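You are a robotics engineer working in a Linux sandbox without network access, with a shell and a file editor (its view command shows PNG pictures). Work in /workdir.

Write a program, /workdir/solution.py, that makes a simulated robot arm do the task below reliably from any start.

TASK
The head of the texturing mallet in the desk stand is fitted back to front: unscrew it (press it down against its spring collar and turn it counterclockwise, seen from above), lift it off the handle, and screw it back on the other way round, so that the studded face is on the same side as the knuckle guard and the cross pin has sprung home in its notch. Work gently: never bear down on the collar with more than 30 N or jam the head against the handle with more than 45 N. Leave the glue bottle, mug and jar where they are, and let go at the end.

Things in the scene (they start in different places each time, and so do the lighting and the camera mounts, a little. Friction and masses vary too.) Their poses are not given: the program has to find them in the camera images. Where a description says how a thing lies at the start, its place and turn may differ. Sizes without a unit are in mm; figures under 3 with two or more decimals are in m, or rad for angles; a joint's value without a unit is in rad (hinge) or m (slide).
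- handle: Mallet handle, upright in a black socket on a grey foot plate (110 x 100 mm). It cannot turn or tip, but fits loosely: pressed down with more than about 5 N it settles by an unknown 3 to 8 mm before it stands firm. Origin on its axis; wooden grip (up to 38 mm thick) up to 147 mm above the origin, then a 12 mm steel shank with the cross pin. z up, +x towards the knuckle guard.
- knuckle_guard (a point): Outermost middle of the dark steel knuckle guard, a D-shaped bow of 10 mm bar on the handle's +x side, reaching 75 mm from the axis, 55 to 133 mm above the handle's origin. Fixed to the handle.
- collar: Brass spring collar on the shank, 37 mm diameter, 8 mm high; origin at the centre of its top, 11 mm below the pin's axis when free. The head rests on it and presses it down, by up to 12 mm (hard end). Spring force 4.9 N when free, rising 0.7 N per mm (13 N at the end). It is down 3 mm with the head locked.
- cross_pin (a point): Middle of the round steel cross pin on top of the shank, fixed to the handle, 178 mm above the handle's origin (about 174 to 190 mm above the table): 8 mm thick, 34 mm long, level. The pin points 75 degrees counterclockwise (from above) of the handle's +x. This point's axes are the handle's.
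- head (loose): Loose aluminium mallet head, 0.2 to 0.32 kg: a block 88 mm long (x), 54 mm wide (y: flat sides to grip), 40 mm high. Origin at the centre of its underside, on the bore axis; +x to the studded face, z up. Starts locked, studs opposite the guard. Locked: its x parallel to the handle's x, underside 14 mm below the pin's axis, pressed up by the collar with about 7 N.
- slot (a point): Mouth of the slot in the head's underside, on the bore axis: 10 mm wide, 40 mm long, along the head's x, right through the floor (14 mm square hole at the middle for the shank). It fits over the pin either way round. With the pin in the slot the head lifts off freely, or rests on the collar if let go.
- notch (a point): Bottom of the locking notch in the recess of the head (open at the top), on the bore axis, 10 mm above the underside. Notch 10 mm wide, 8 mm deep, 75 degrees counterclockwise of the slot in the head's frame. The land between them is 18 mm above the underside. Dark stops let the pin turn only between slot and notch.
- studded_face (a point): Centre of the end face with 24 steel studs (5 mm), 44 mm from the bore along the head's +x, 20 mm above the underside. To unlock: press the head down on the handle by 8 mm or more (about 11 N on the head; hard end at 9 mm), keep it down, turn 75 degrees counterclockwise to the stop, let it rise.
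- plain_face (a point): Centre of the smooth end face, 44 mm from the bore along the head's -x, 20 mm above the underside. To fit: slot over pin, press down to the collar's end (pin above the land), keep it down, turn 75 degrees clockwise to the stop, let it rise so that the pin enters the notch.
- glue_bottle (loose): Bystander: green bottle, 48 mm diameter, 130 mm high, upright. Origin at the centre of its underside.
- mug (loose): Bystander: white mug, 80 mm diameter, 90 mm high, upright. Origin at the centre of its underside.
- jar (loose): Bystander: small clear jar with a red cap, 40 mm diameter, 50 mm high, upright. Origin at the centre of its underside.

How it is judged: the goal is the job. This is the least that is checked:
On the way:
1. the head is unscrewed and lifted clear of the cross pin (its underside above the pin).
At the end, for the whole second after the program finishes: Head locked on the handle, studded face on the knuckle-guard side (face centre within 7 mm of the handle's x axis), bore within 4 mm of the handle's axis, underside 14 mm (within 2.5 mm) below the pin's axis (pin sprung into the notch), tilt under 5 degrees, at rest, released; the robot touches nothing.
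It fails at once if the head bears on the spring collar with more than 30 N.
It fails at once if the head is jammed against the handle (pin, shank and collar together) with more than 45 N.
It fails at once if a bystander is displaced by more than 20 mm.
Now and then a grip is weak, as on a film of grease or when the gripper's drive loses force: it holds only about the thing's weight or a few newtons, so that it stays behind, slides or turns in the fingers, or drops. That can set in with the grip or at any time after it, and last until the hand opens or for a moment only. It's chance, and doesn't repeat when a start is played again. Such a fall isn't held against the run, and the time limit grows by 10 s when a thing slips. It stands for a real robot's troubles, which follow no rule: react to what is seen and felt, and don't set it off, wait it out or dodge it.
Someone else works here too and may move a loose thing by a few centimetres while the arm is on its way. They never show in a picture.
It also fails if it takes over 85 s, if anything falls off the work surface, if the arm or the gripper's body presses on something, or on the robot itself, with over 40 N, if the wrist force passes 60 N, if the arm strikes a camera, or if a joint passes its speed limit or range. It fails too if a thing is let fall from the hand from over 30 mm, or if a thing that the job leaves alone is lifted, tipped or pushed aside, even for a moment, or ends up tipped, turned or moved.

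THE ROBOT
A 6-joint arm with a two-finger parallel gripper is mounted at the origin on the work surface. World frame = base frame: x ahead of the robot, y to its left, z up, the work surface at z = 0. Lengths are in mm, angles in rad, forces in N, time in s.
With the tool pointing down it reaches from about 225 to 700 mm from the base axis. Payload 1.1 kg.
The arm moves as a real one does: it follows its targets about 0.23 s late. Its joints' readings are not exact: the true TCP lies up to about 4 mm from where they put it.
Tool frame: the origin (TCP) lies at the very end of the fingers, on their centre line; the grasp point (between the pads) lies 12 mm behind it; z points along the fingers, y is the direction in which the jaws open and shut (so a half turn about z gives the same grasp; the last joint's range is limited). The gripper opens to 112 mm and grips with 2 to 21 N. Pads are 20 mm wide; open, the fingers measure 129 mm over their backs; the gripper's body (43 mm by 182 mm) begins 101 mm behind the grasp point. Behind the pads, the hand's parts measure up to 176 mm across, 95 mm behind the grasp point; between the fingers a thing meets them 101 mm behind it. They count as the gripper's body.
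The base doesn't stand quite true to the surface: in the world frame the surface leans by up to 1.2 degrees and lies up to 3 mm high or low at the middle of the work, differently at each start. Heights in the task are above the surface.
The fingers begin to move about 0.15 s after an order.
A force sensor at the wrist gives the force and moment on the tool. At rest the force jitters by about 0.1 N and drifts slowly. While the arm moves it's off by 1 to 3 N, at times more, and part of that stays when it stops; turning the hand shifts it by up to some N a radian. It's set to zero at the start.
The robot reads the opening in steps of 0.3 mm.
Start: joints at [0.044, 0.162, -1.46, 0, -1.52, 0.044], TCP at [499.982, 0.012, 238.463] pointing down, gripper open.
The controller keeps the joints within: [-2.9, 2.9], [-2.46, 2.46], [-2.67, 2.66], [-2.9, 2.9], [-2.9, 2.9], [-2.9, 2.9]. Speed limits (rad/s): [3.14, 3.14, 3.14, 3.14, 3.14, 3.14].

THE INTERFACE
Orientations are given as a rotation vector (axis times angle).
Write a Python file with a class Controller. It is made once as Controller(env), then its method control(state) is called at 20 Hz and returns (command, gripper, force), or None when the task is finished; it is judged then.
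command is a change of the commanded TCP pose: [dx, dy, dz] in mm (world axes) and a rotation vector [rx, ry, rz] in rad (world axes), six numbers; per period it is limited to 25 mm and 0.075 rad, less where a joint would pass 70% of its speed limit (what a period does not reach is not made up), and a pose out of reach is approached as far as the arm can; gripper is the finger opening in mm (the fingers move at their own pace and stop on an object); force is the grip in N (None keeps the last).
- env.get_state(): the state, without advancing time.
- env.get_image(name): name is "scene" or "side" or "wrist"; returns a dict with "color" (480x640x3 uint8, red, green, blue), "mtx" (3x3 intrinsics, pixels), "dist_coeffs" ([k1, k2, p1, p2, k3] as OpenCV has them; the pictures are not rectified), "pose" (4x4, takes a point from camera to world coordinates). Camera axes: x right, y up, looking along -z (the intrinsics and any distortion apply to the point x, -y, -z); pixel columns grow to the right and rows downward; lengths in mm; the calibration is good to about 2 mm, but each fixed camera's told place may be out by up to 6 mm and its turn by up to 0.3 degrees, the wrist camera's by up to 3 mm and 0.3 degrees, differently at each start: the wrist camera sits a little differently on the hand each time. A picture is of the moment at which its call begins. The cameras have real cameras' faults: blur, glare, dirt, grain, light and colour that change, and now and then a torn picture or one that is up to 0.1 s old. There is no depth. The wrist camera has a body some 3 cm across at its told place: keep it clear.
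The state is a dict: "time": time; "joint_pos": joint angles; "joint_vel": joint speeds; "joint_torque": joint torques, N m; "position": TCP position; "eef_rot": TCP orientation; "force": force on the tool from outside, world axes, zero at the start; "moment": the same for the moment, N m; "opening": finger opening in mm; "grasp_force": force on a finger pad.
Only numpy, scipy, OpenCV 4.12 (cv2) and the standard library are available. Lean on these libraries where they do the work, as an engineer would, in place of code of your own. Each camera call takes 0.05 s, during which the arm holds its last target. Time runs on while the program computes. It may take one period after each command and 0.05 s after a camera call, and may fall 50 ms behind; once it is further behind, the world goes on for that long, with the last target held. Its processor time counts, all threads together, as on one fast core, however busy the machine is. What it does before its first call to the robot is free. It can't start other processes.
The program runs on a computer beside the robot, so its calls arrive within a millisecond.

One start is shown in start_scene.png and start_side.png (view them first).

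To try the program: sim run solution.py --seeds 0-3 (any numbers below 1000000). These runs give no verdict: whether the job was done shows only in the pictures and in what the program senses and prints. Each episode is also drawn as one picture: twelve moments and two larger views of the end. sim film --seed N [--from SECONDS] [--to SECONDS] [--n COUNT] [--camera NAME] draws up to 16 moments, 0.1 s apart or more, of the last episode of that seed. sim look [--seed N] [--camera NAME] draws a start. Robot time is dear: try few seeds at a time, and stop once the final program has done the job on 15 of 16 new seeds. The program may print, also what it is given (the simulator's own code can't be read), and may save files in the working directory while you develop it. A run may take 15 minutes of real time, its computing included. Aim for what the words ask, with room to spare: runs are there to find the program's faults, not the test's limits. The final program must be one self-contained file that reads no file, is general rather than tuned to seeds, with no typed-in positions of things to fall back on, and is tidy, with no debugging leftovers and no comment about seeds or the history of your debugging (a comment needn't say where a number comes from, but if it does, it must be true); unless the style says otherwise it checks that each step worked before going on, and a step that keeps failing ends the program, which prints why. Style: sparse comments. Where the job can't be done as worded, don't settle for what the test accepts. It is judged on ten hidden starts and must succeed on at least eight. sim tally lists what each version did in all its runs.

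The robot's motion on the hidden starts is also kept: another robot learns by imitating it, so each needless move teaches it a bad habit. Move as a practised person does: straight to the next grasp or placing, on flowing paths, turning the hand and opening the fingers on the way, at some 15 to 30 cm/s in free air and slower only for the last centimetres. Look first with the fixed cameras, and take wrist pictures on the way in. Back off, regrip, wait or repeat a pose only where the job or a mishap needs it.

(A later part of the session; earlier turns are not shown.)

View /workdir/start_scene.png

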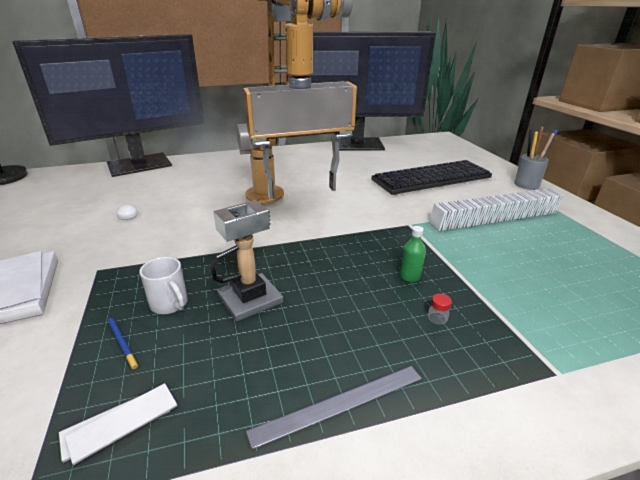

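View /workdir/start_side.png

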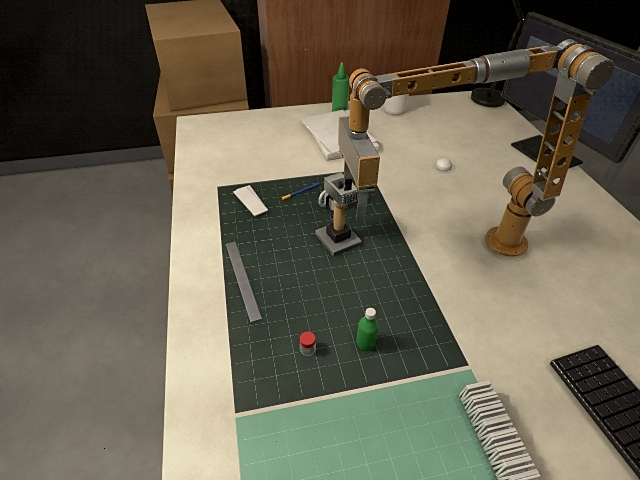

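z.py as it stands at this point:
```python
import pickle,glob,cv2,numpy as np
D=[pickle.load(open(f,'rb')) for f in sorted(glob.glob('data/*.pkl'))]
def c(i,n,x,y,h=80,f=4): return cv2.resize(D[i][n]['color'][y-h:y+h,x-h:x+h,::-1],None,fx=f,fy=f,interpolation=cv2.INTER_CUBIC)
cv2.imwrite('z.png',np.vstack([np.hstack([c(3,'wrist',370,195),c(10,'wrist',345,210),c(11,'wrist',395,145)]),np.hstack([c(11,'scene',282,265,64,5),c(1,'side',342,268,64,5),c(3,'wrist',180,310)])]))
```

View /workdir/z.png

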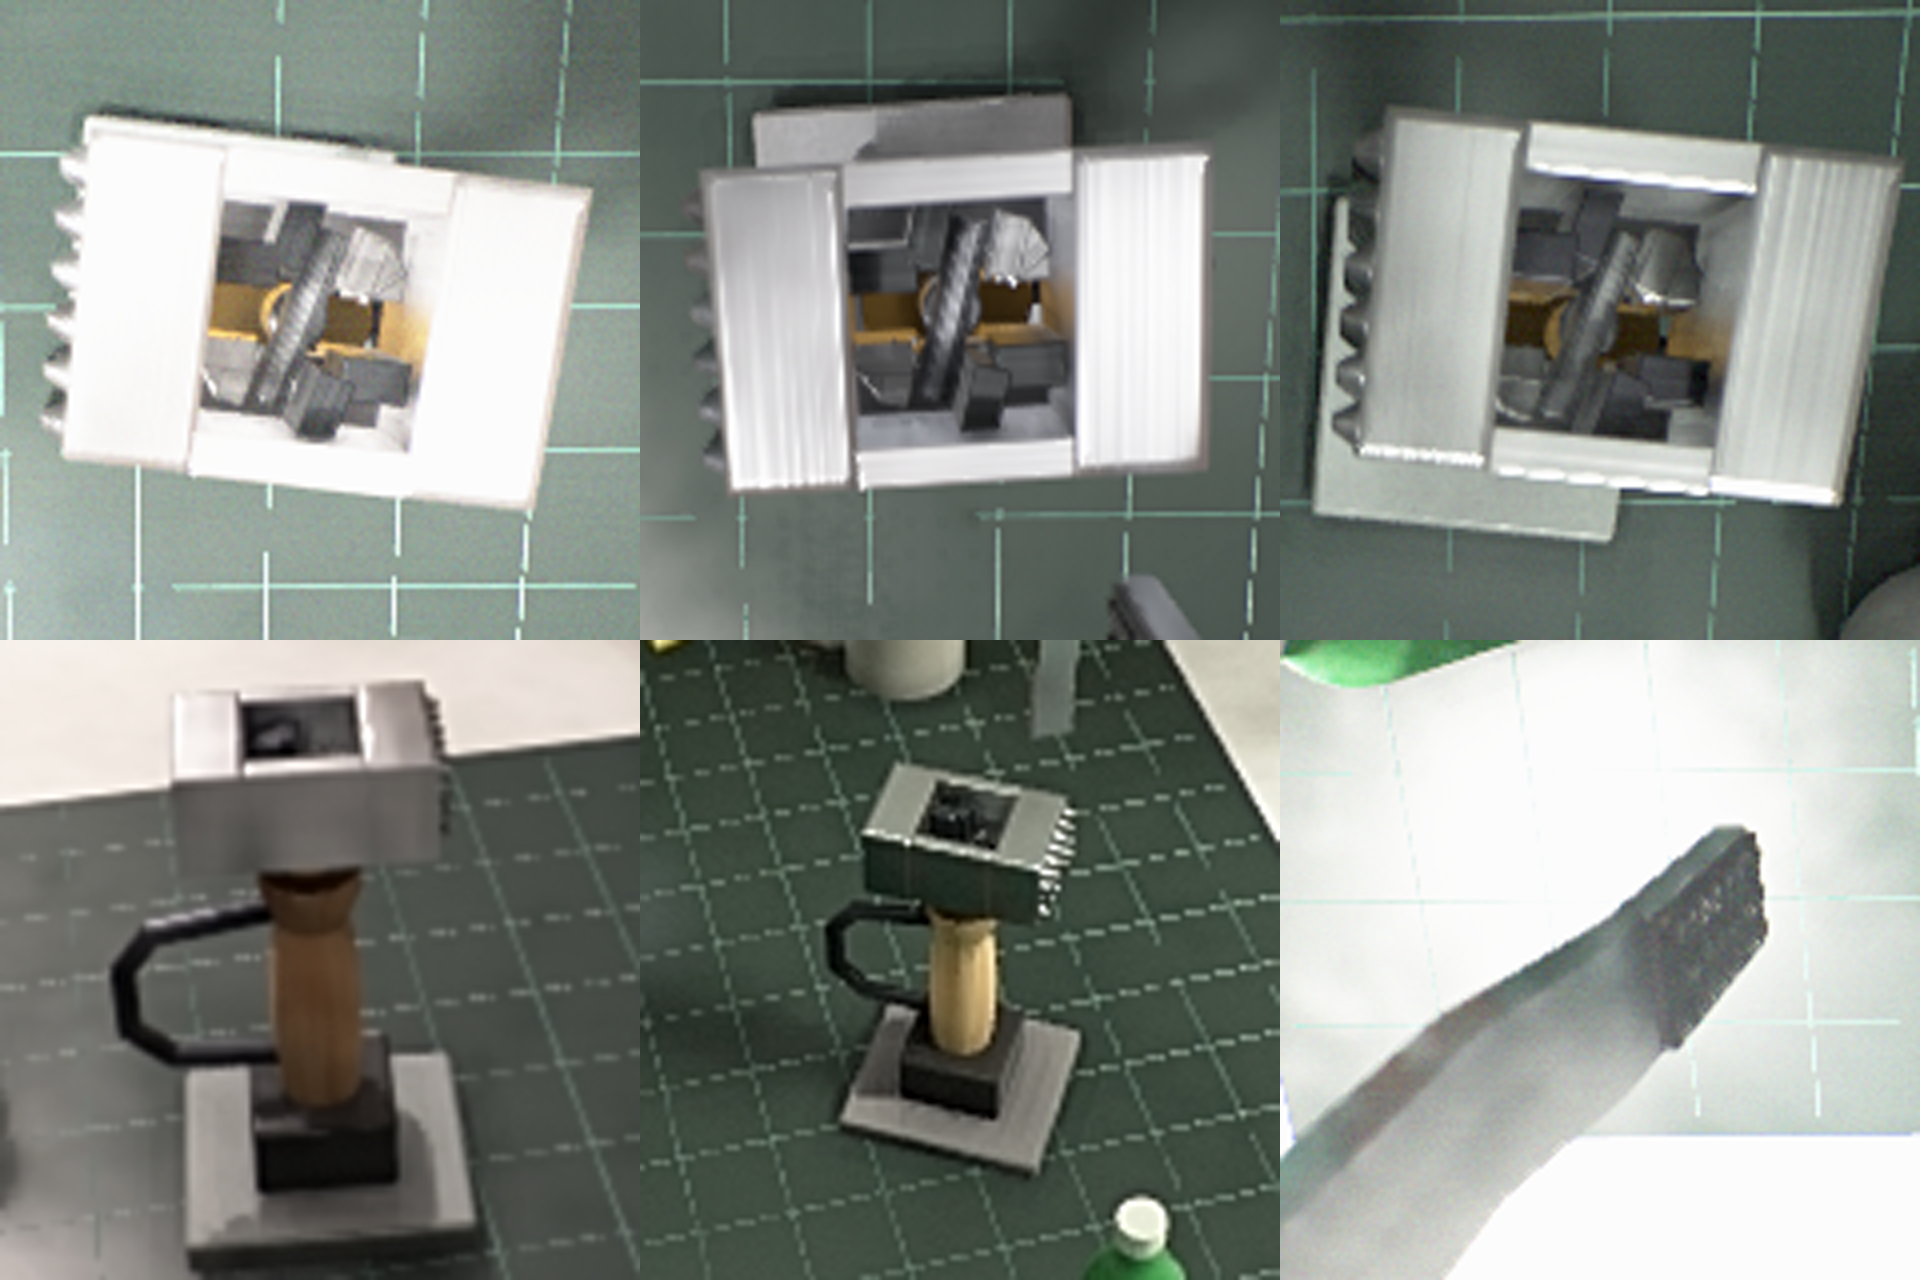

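```bash
cd /workdir; cat > vis.py <<'E'
import cv2
import numpy as np
from scipy.optimize import least_squares
from scipy.spatial.transform import Rotation as Rot

cv2.setNumThreads(1)
HEAD = np.array([44.0, 27.0, 40.0])
RECESS = (20.0, 20.0)
HEAD_Z = 168.0


def rot_z(a):
    c, s = np.cos(a), np.sin(a)
    return np.array([[c, -s, 0], [s, c, 0], [0, 0, 1.0]])


class View:
    def __init__(self, shot):
        self.mtx, self.dist = np.asarray(shot["mtx"]), np.asarray(shot["dist_coeffs"])
        pose = np.asarray(shot["pose"])
        self.rot, self.eye = pose[:3, :3] * [1, -1, -1], pose[:3, 3]
        self.color = cv2.GaussianBlur(shot["color"].astype(np.float32), (0, 0), 0.8)
        self.tone = np.log(self.color + 25)

    def project(self, pts):
        c = (pts - self.eye) @ self.rot
        x, y = c[..., 0] / c[..., 2], c[..., 1] / c[..., 2]
        k1, k2, p1, p2, k3 = self.dist
        r = np.minimum(x * x + y * y, 1.5)
        k = 1 + r * (k1 + r * (k2 + r * k3))
        u = x * k + 2 * p1 * x * y + p2 * (r + 2 * x * x)
        v = y * k + 2 * p2 * x * y + p1 * (r + 2 * y * y)
        return np.stack([u, v], -1) * np.diag(self.mtx)[:2] + self.mtx[:2, 2]

    def sample(self, uv):
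        flat = uv.reshape(-1, 2).astype(np.float32)
        n = len(flat)
        grid = np.resize(flat, (-(-n // 1024), 1024, 2))
        out = cv2.remap(self.tone, grid, None, cv2.INTER_LINEAR, borderMode=cv2.BORDER_REPLICATE)
        return out.reshape(-1, 3)[:n].reshape(uv.shape[:-1] + (3,))


def box_edges(hx, hy, z0, z1):
    """Rows of (start, end, face normal, face normal)."""
    ex, ey, ez = np.eye(3)
    out = []
    for s in (-1, 1):
        for z, nz in ((z1, ez), (z0, -ez)):
            out.append([(-hx, s * hy, z), (hx, s * hy, z), s * ey, nz])
            out.append([(s * hx, -hy, z), (s * hx, hy, z), s * ex, nz])
        for t in (-1, 1):
            out.append([(s * hx, t * hy, z0), (s * hx, t * hy, z1), s * ex, t * ey])
    return np.array(out, float)


def rim_edges(hx, hy, z):
    e = box_edges(hx, hy, z - 1, z)
    e = e[e[:, 3, 2] > 0]
    e[:, 2] = e[:, 3]
    return e


def head_edges():
    return np.concatenate([box_edges(HEAD[0], HEAD[1], 0, HEAD[2]), rim_edges(*RECESS, HEAD[2])])


def find_handle(views):
    xy = np.mgrid[250:720:6.0, -400:400:6.0].reshape(2, -1).T
    pts = np.concatenate([np.repeat(xy[:, None], 5, 1), np.tile(np.linspace(60, 120, 5)[:, None], (len(xy), 1, 1))], 2)
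    scores = []
    for v in views:
        side = v.rot[:, 0] * 30
        mid, left, right = (v.sample(v.project(pts + k * side)) @ [1, -0.7, -0.3] for k in (0, -1, 1))
        scores.append(np.median(mid - np.maximum(left, right), 1))
    score = np.min(scores, 0)
    best = []
    for _ in range(3):
        i = score.argmax()
        best.append((xy[i], score[i]))
        score[np.linalg.norm(xy - xy[i], axis=1) < 40] = -9
    return best


def edge_score(view, edges, pos, yaw, gap=1.3, n=8):
    """Mean contrast across the visible edges, for many poses at once."""
    R = Rot.from_euler("z", np.asarray(yaw)[:, None]).as_matrix()
    e = np.einsum("pij,ekj->peki", R, edges)
    a, b = e[:, :, 0] + pos[:, None], e[:, :, 1] + pos[:, None]
    seen = (np.einsum("peki,pei->pek", e[:, :, 2:], view.eye - a) > 0).any(2)
    a, b = view.project(a), view.project(b)
    d = b - a
    length = np.linalg.norm(d, axis=-1) + 1e-6
    normal = (d[..., ::-1] * [1, -1] / length[..., None])[:, :, None] * gap
    uv = a[:, :, None] + d[:, :, None] * np.linspace(0.1, 0.9, n)[:, None]
    step = view.sample(uv + normal) - view.sample(uv - normal)
    step = np.abs(step.reshape(*step.shape[:2], 2, n // 2, 3).mean(3)).mean(-1)
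    w = seen * length
    return (np.tanh(step / 0.25).mean(-1) * w).sum(1) / w.sum(1)


def draw(view, img, edges, pos, R, col=(0, 0, 255), f=1, off=(0, 0)):
    e = edges @ R.T
    for a, b, n1, n2 in e:
        if max(n1 @ (view.eye - a - pos), n2 @ (view.eye - a - pos)) > 0:
            p = ((view.project(np.array([a, b]) + pos) - off + .5) * f - .5) * 16
            cv2.line(img, tuple(p[0].astype(int)), tuple(p[1].astype(int)), col, 1, cv2.LINE_AA, 4)
E
cat > t1.py <<'E'
import pickle,glob,time
from vis import *
np.set_printoptions(precision=2,suppress=True,linewidth=150)
D=[pickle.load(open(f,'rb')) for f in sorted(glob.glob('data/*.pkl'))]
tiles=[]
for d in D:
    t=time.process_time()
    V=[View(d[n]) for n in ('scene','side','wrist')]
    b=find_handle(V[:2]); t1=time.process_time()
    g=np.mgrid[-9:10:3.,-9:10:3.,0:180:6.].reshape(3,-1).T
    pos=np.c_[g[:,:2]+b[0][0],np.full(len(g),HEAD_Z)];yaw=np.radians(g[:,2])
    S=[edge_score(v,head_edges(),pos,yaw,gap=gp) for v,gp in zip(V,(1.5,1.5,3))]
    s=sum(S);i=s.argmax()
    print(b,pos[i],g[i],[round(x[i],2) for x in S],round(t1-t,3),round(time.process_time()-t1,3))
    row=[]
    for v,n,h in zip(V,('scene','side','wrist'),(40,40,106)):
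        c=v.project(pos[i]+[0,0,20]).astype(int)-h; f=320/(2*h)
        im=cv2.resize(cv2.getRectSubPix(d[n]['color'][:,:,::-1].copy(),(2*h,2*h),tuple(c+h-.5)),(320,320),interpolation=cv2.INTER_CUBIC)
        draw(v,im,head_edges(),pos[i],rot_z(yaw[i]),f=f,off=c);row.append(im)
    tiles.append(np.hstack(row))
cv2.imwrite('z.png',np.vstack([np.hstack(tiles[i:i+2]) for i in range(0,12,2)]))
E
python3 t1.py
```

View /workdir/z.png

```text
[(array([508.,   8.]), np.float64(0.3128462314605714)), (array([496., -58.]), np.float64(0.0450692653656005)), (array([ 472., -124.]), np.float64(0.019906234741211115))] [499.   8. 168.] [-9.  0. 90.] [np.float64(0.74), np.float64(0.5), np.float64(0.74)] 0.05 0.086
[(array([550.,  86.]), np.float64(0.1347897529602049)), (array([ 634., -268.]), np.float64(0.019696712493896394)), (array([598.,  62.]), np.float64(0.01920351982116672))] [544.  83. 168.] [ -6.  -3. 150.] [np.float64(0.34), np.float64(0.81), np.float64(0.88)] 0.036 0.073
[(array([484.,  20.]), np.float64(0.34731259346008314)), (array([664., 248.]), np.float64(0.0704220294952389)), (array([ 634., -268.]), np.float64(0.024194955825805664))] [481.  17. 168.] [ -3.  -3. 120.] [np.float64(0.7), np.float64(0.78), np.float64(0.82)] 0.031 0.07
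[(array([550., -34.]), np.float64(0.25160508155822753)), (array([646., 266.]), np.float64(0.048643112182617104)), (array([ 532., -112.]), np.float64(0.02473249435424832))] [556. -43. 168.] [ 6. -9. 84.] [np.float64(0.42), np.float64(0.68), np.float64(0.81)] 0.035 0.073
[(array([592., 110.]), np.float64(0.29807100296020506)), (array([616., 278.]), np.float64(0.07037200927734376)), (array([694., 218.]), np.float64(0.03217964172363254))] [595. 119. 168.] [ 3.  9. 90.] [np.float64(0.24), np.float64(0.62), np.float64(0.8)] 0.034 0.073
[(array([448.,  62.]), np.float64(0.201752042770386)), (array([364.,  74.]), np.float64(0.07412290573120117)), (array([ 640., -262.]), np.float64(0.028505945205688207))] [448.  62. 168.] [  0.   0. 108.] [np.float64(0.85), np.float64(0.72), np.float64(0.61)] 0.031 0.072
[(array([514., 146.]), np.float64(0.23717432022094773)), (array([466., 110.]), np.float64(0.025557136535644707)), (array([520., 212.]), np.float64(0.02395677566528312))] [511. 149. 168.] [ -3.   3. 102.] [np.float64(0.83), np.float64(0.86), np.float64(0.95)] 0.032 0.077
[(array([550., 176.]), np.float64(0.2999526977539064)), (array([694., 272.]), np.float64(0.09022016525268556)), (array([ 634., -262.]), np.float64(0.0217592716217042))] [541. 176. 168.] [ -9.   0. 102.] [np.float64(0.45), np.float64(0.54), np.float64(0.65)] 0.03 0.073
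[(array([496.,  56.]), np.float64(0.21635518074035617)), (array([ 640., -274.]), np.float64(0.03245105743408185)), (array([502., 254.]), np.float64(0.022184371948241993))] [493.  62. 168.] [ -3.   6. 138.] [np.float64(0.39), np.float64(0.74), np.float64(0.78)] 0.027 0.073
[(array([640., -28.]), np.float64(0.34944019317626956)), (array([694., -34.]), np.float64(0.016613864898681642)), (array([598., 284.]), np.float64(0.016308164596557262))] [637. -22. 168.] [ -3.   6. 138.] [np.float64(0.62), np.float64(0.7), np.float64(0.71)] 0.029 0.076
[(array([550., -16.]), np.float64(0.29332456588745115)), (array([ 640., -256.]), np.float64(0.015461111068725584)), (array([ 520., -100.]), np.float64(0.012350845336914149))] [544. -25. 168.] [-6. -9. 96.] [np.float64(0.74), np.float64(0.82), np.float64(0.92)] 0.027 0.075
[(array([592., -64.]), np.float64(0.3411979198455811)), (array([640., 296.]), np.float64(0.028293800354004278)), (array([376.,   2.]), np.float64(0.019001388549804592))] [595. -70. 168.] [ 3. -6. 84.] [np.float64(0.74), np.float64(0.85), np.float64(0.73)] 0.035 0.079
```

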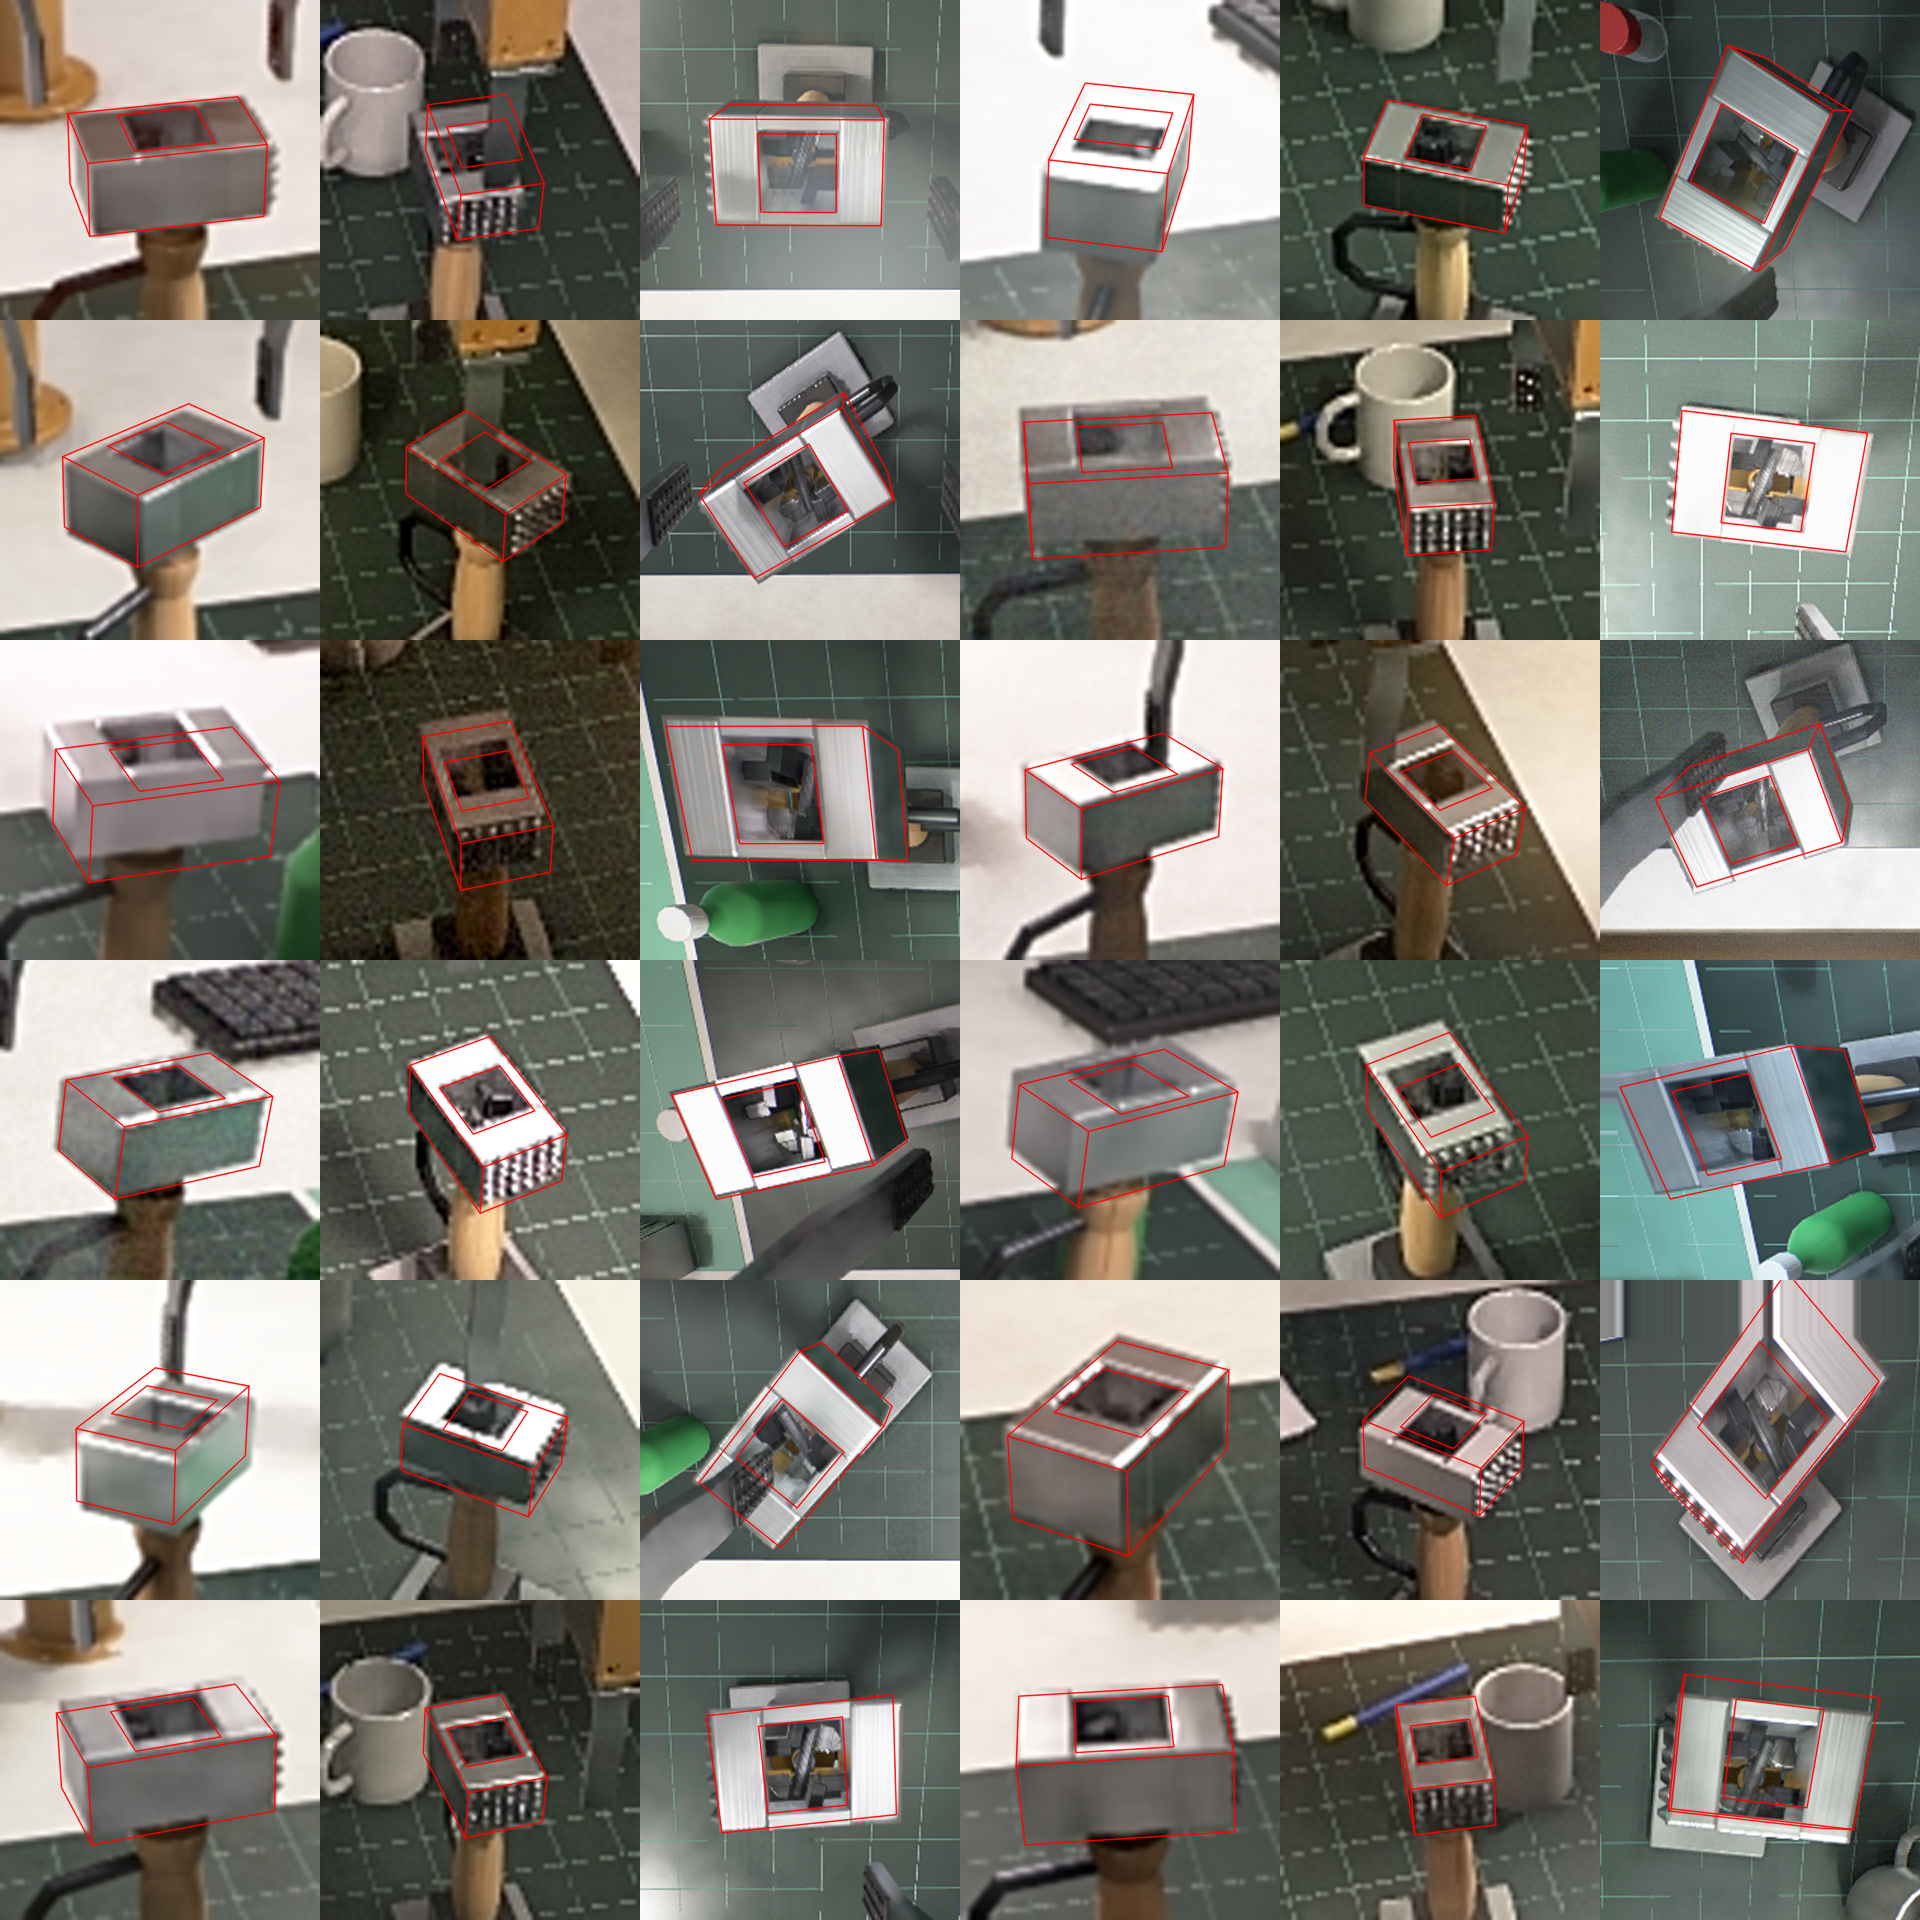

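```bash
cd /workdir; cat >> vis.py <<'E'


def edge_points(view, edges, pos, R, reach):
    """Where each visible piece of edge is found in the picture: model points, pixels, normals, weights."""
    e = edges @ R.T
    facing = np.einsum("eki,ei->ek", e[:, 2:], view.eye - e[:, 0] - pos) / np.linalg.norm(view.eye - pos)
    edges = edges[facing.max(1) > 0.06]
    pieces = []
    for a, b, _, _ in edges:
        n = max(2, round(np.linalg.norm(b - a) / 12))
        pieces.append(a + (b - a) * np.linspace(0.06, 0.94, n * 6).reshape(n, 6, 1))
    pieces = np.concatenate(pieces)
    uv = view.project(pieces @ R.T + pos)
    d = uv[:, -1] - uv[:, 0]
    normal = d[:, ::-1] * [1, -1] / (np.linalg.norm(d, axis=1, keepdims=True) + 1e-6)
    s = np.arange(-reach - 1, reach + 1.01, 0.25)
    profile = view.sample(uv[:, :, None] + normal[:, None, None] * s[:, None]).mean(1)
    profile = np.exp(profile / 2)
    slope = np.abs(profile[:, 8:] - profile[:, :-8]).mean(-1)
    s = s[4:-4]
    k = (slope * np.exp(-0.5 * (s / reach) ** 2)).argmax(1)
    rows = np.arange(len(k))
    for _ in range(3):
        k = np.clip(k, 1, len(s) - 2)
        k = k + np.argmax([slope[rows, k - 1], slope[rows, k], slope[rows, k + 1]], 0) - 1
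    mid = uv.mean(1)
    ok = (k > 0) & (k < len(s) - 1) & (mid > 4).all(1) & (mid < [636, 476]).all(1)
    weight = np.tanh(slope[rows, k] / 0.8) * ok * np.minimum(np.linalg.norm(d, axis=1) / 4, 1)
    return pieces.mean(1), view.project(pieces.mean(1) @ R.T + pos) + normal * s[k, None], normal, weight


def fit_pose(view, edges, pos, R, spread=(8, 8, 6, 0.01, 0.01, 0.15), reaches=(6, 3, 2)):
    x = np.zeros(6)
    pose = lambda x: (pos + x[:3], Rot.from_rotvec(x[3:]).as_matrix() @ R)
    for reach in reaches:
        pts, uv, normal, w = edge_points(view, edges, *pose(x), reach)

        def miss(x):
            p, r = pose(x)
            return ((view.project(pts @ r.T + p) - uv) * normal).sum(1)

        c = reach / 4
        for _ in range(3):
            m = miss(x)
            J = np.stack([(miss(x + d) - m) / 1e-4 for d in np.eye(6) * 1e-4], 1)
            k = w / (1 + (m / c) ** 2)
            P = np.diag(1 / np.square(spread))
            x = x - np.linalg.solve(J.T @ (J * k[:, None]) + P, J.T @ (k * m) + P @ x)
    return (*pose(x), float(np.mean(w * (np.abs(miss(x)) < 1)))), (pts,miss(x),w)
E
cat > t2.py <<'E'
import pickle,glob,time
import vis
from vis import *
np.set_printoptions(precision=2,suppress=True,linewidth=150)
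D=[pickle.load(open(f,'rb')) for f in sorted(glob.glob('data/*.pkl'))]
C=[]
for d in D:
    V=[View(d[n]) for n in ('scene','side','wrist')]
    b=find_handle(V[:2])
    g=np.mgrid[-12:13:3.,-12:13:3.,0:180:6.].reshape(3,-1).T
    pos=np.c_[g[:,:2]+b[0][0],np.full(len(g),HEAD_Z)];yaw=np.radians(g[:,2])
    s=sum(edge_score(v,head_edges(),pos,yaw,gap=gp) for v,gp in zip(V,(1.5,1.5,3)));i=s.argmax()
    C.append((V,pos[i],yaw[i]))
for rx in (20,21,22):
  for ry in (19,20,21):
    vis.RECESS=(rx,ry)
    print(rx,ry,np.mean([fit_pose(V[2],head_edges(),p,rot_z(y))[0][2] for V,p,y in C]))
vis.RECESS=(21,20)
tiles=[]
for d,(V,p0,y0) in zip(D,C):
    row=[];out=[]
    for v,n,h in zip(V,('scene','side','wrist'),(40,40,106)):
        t=time.process_time()
        (p,R,q),_=fit_pose(v,head_edges(),p0,rot_z(y0),reaches=(6,4,3,2) if n=='wrist' else (3,2,2))
        out.append(np.r_[p,Rot.from_matrix(R).as_euler('xyz',degrees=True),q])
        c=v.project(p+[0,0,20]).astype(int)-h; f=320/(2*h)
        im=cv2.resize(cv2.getRectSubPix(d[n]['color'][:,:,::-1].copy(),(2*h,2*h),tuple(c+h-.5)),(320,320),interpolation=cv2.INTER_CUBIC)
        draw(v,im,head_edges(),p,R,f=f,off=c);row.append(im)
    print(*out,round(time.process_time()-t,3))
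    tiles.append(np.hstack(row))
cv2.imwrite('z.png',np.vstack([np.hstack(tiles[i:i+2]) for i in range(0,12,2)]))
E
python3 t2.py
```

View /workdir/z.png

```text
20 19 0.6153642381545296
20 20 0.6749616469073288
20 21 0.6014350589521842
21 19 0.6024198764314883
21 20 0.6814435565800584
21 21 0.6120966563350796
22 19 0.5798325551171867
22 20 0.6353371025128555
22 21 0.5830245694447277
[499.36  11.32 167.72  -0.06  -0.03  88.7    0.65] [501.68   9.72 165.46   0.05  -0.08  91.67   0.31] [501.06   7.4  170.63  -0.01   0.03  89.3    0.76] 0.01
[546.79  80.17 163.96   0.03  -0.02 149.58   0.42] [545.    84.19 166.91   0.08  -0.04 147.39   0.67] [543.21  84.03 167.93   0.18   0.   148.36   0.78] 0.011
[478.44  17.93 163.48   0.07   0.07 122.64   0.71] [480.01  18.42 168.19   0.03   0.   123.32   0.63] [479.    17.   166.68   0.03   0.13 123.21   0.66] 0.011
[554.19 -44.24 173.98   0.14   0.01  84.65   0.66] [556.05 -41.56 166.66   0.     0.07  84.49   0.5 ] [555.28 -43.83 172.34   0.01   0.01  84.32   0.52] 0.01
[593.54 118.27 169.35   0.    -0.02  89.46   0.28] [595.85 117.85 168.46   0.03  -0.    87.42   0.38] [595.61 113.39 176.49   0.1    0.19  88.3    0.74] 0.01
[444.98  61.65 169.66   0.03  -0.04 109.13   0.7 ] [450.23  60.03 169.24   0.07  -0.01 108.63   0.63] [451.33  58.55 175.97   0.02   0.18 108.93   0.67] 0.011
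[507.74 147.92 167.31   0.06  -0.04 102.38   0.74] [511.62 146.23 167.8   -0.01  -0.05 102.83   0.75] [513.22 147.61 168.66  -0.02  -0.02 102.3    0.77] 0.01
[538.22 174.5  172.58   0.09  -0.09  99.58   0.71] [544.14 172.44 169.09   0.01  -0.04  98.8    0.53] [543.69 171.02 175.88   0.07  -0.35  98.78   0.71] 0.011
[495.43  64.18 163.83   0.02   0.13 137.29   0.49] [493.26  58.26 171.01  -0.01  -0.01 140.15   0.6 ] [494.55  63.31 171.76   0.01  -0.03 136.85   0.75] 0.01
[636.34 -23.2  169.74   0.21  -0.12 136.89   0.75] [640.26 -17.3  164.02   0.05  -0.1  138.5    0.64] [638.32 -24.04 170.5   -0.11  -0.14 136.57   0.59] 0.01
[543.11 -23.46 170.84   0.04   0.04  92.82   0.69] [544.17 -24.53 168.58  -0.02   0.05  93.9    0.62] [543.93 -26.34 170.49   0.07  -0.03  93.41   0.72] 0.009
[591.65 -70.19 168.08  -0.04  -0.02  84.14   0.54] [595.34 -69.3  167.34   0.     0.04  84.91   0.64] [595.46 -68.29 168.85   0.03   0.06  84.53   0.54] 0.01
```

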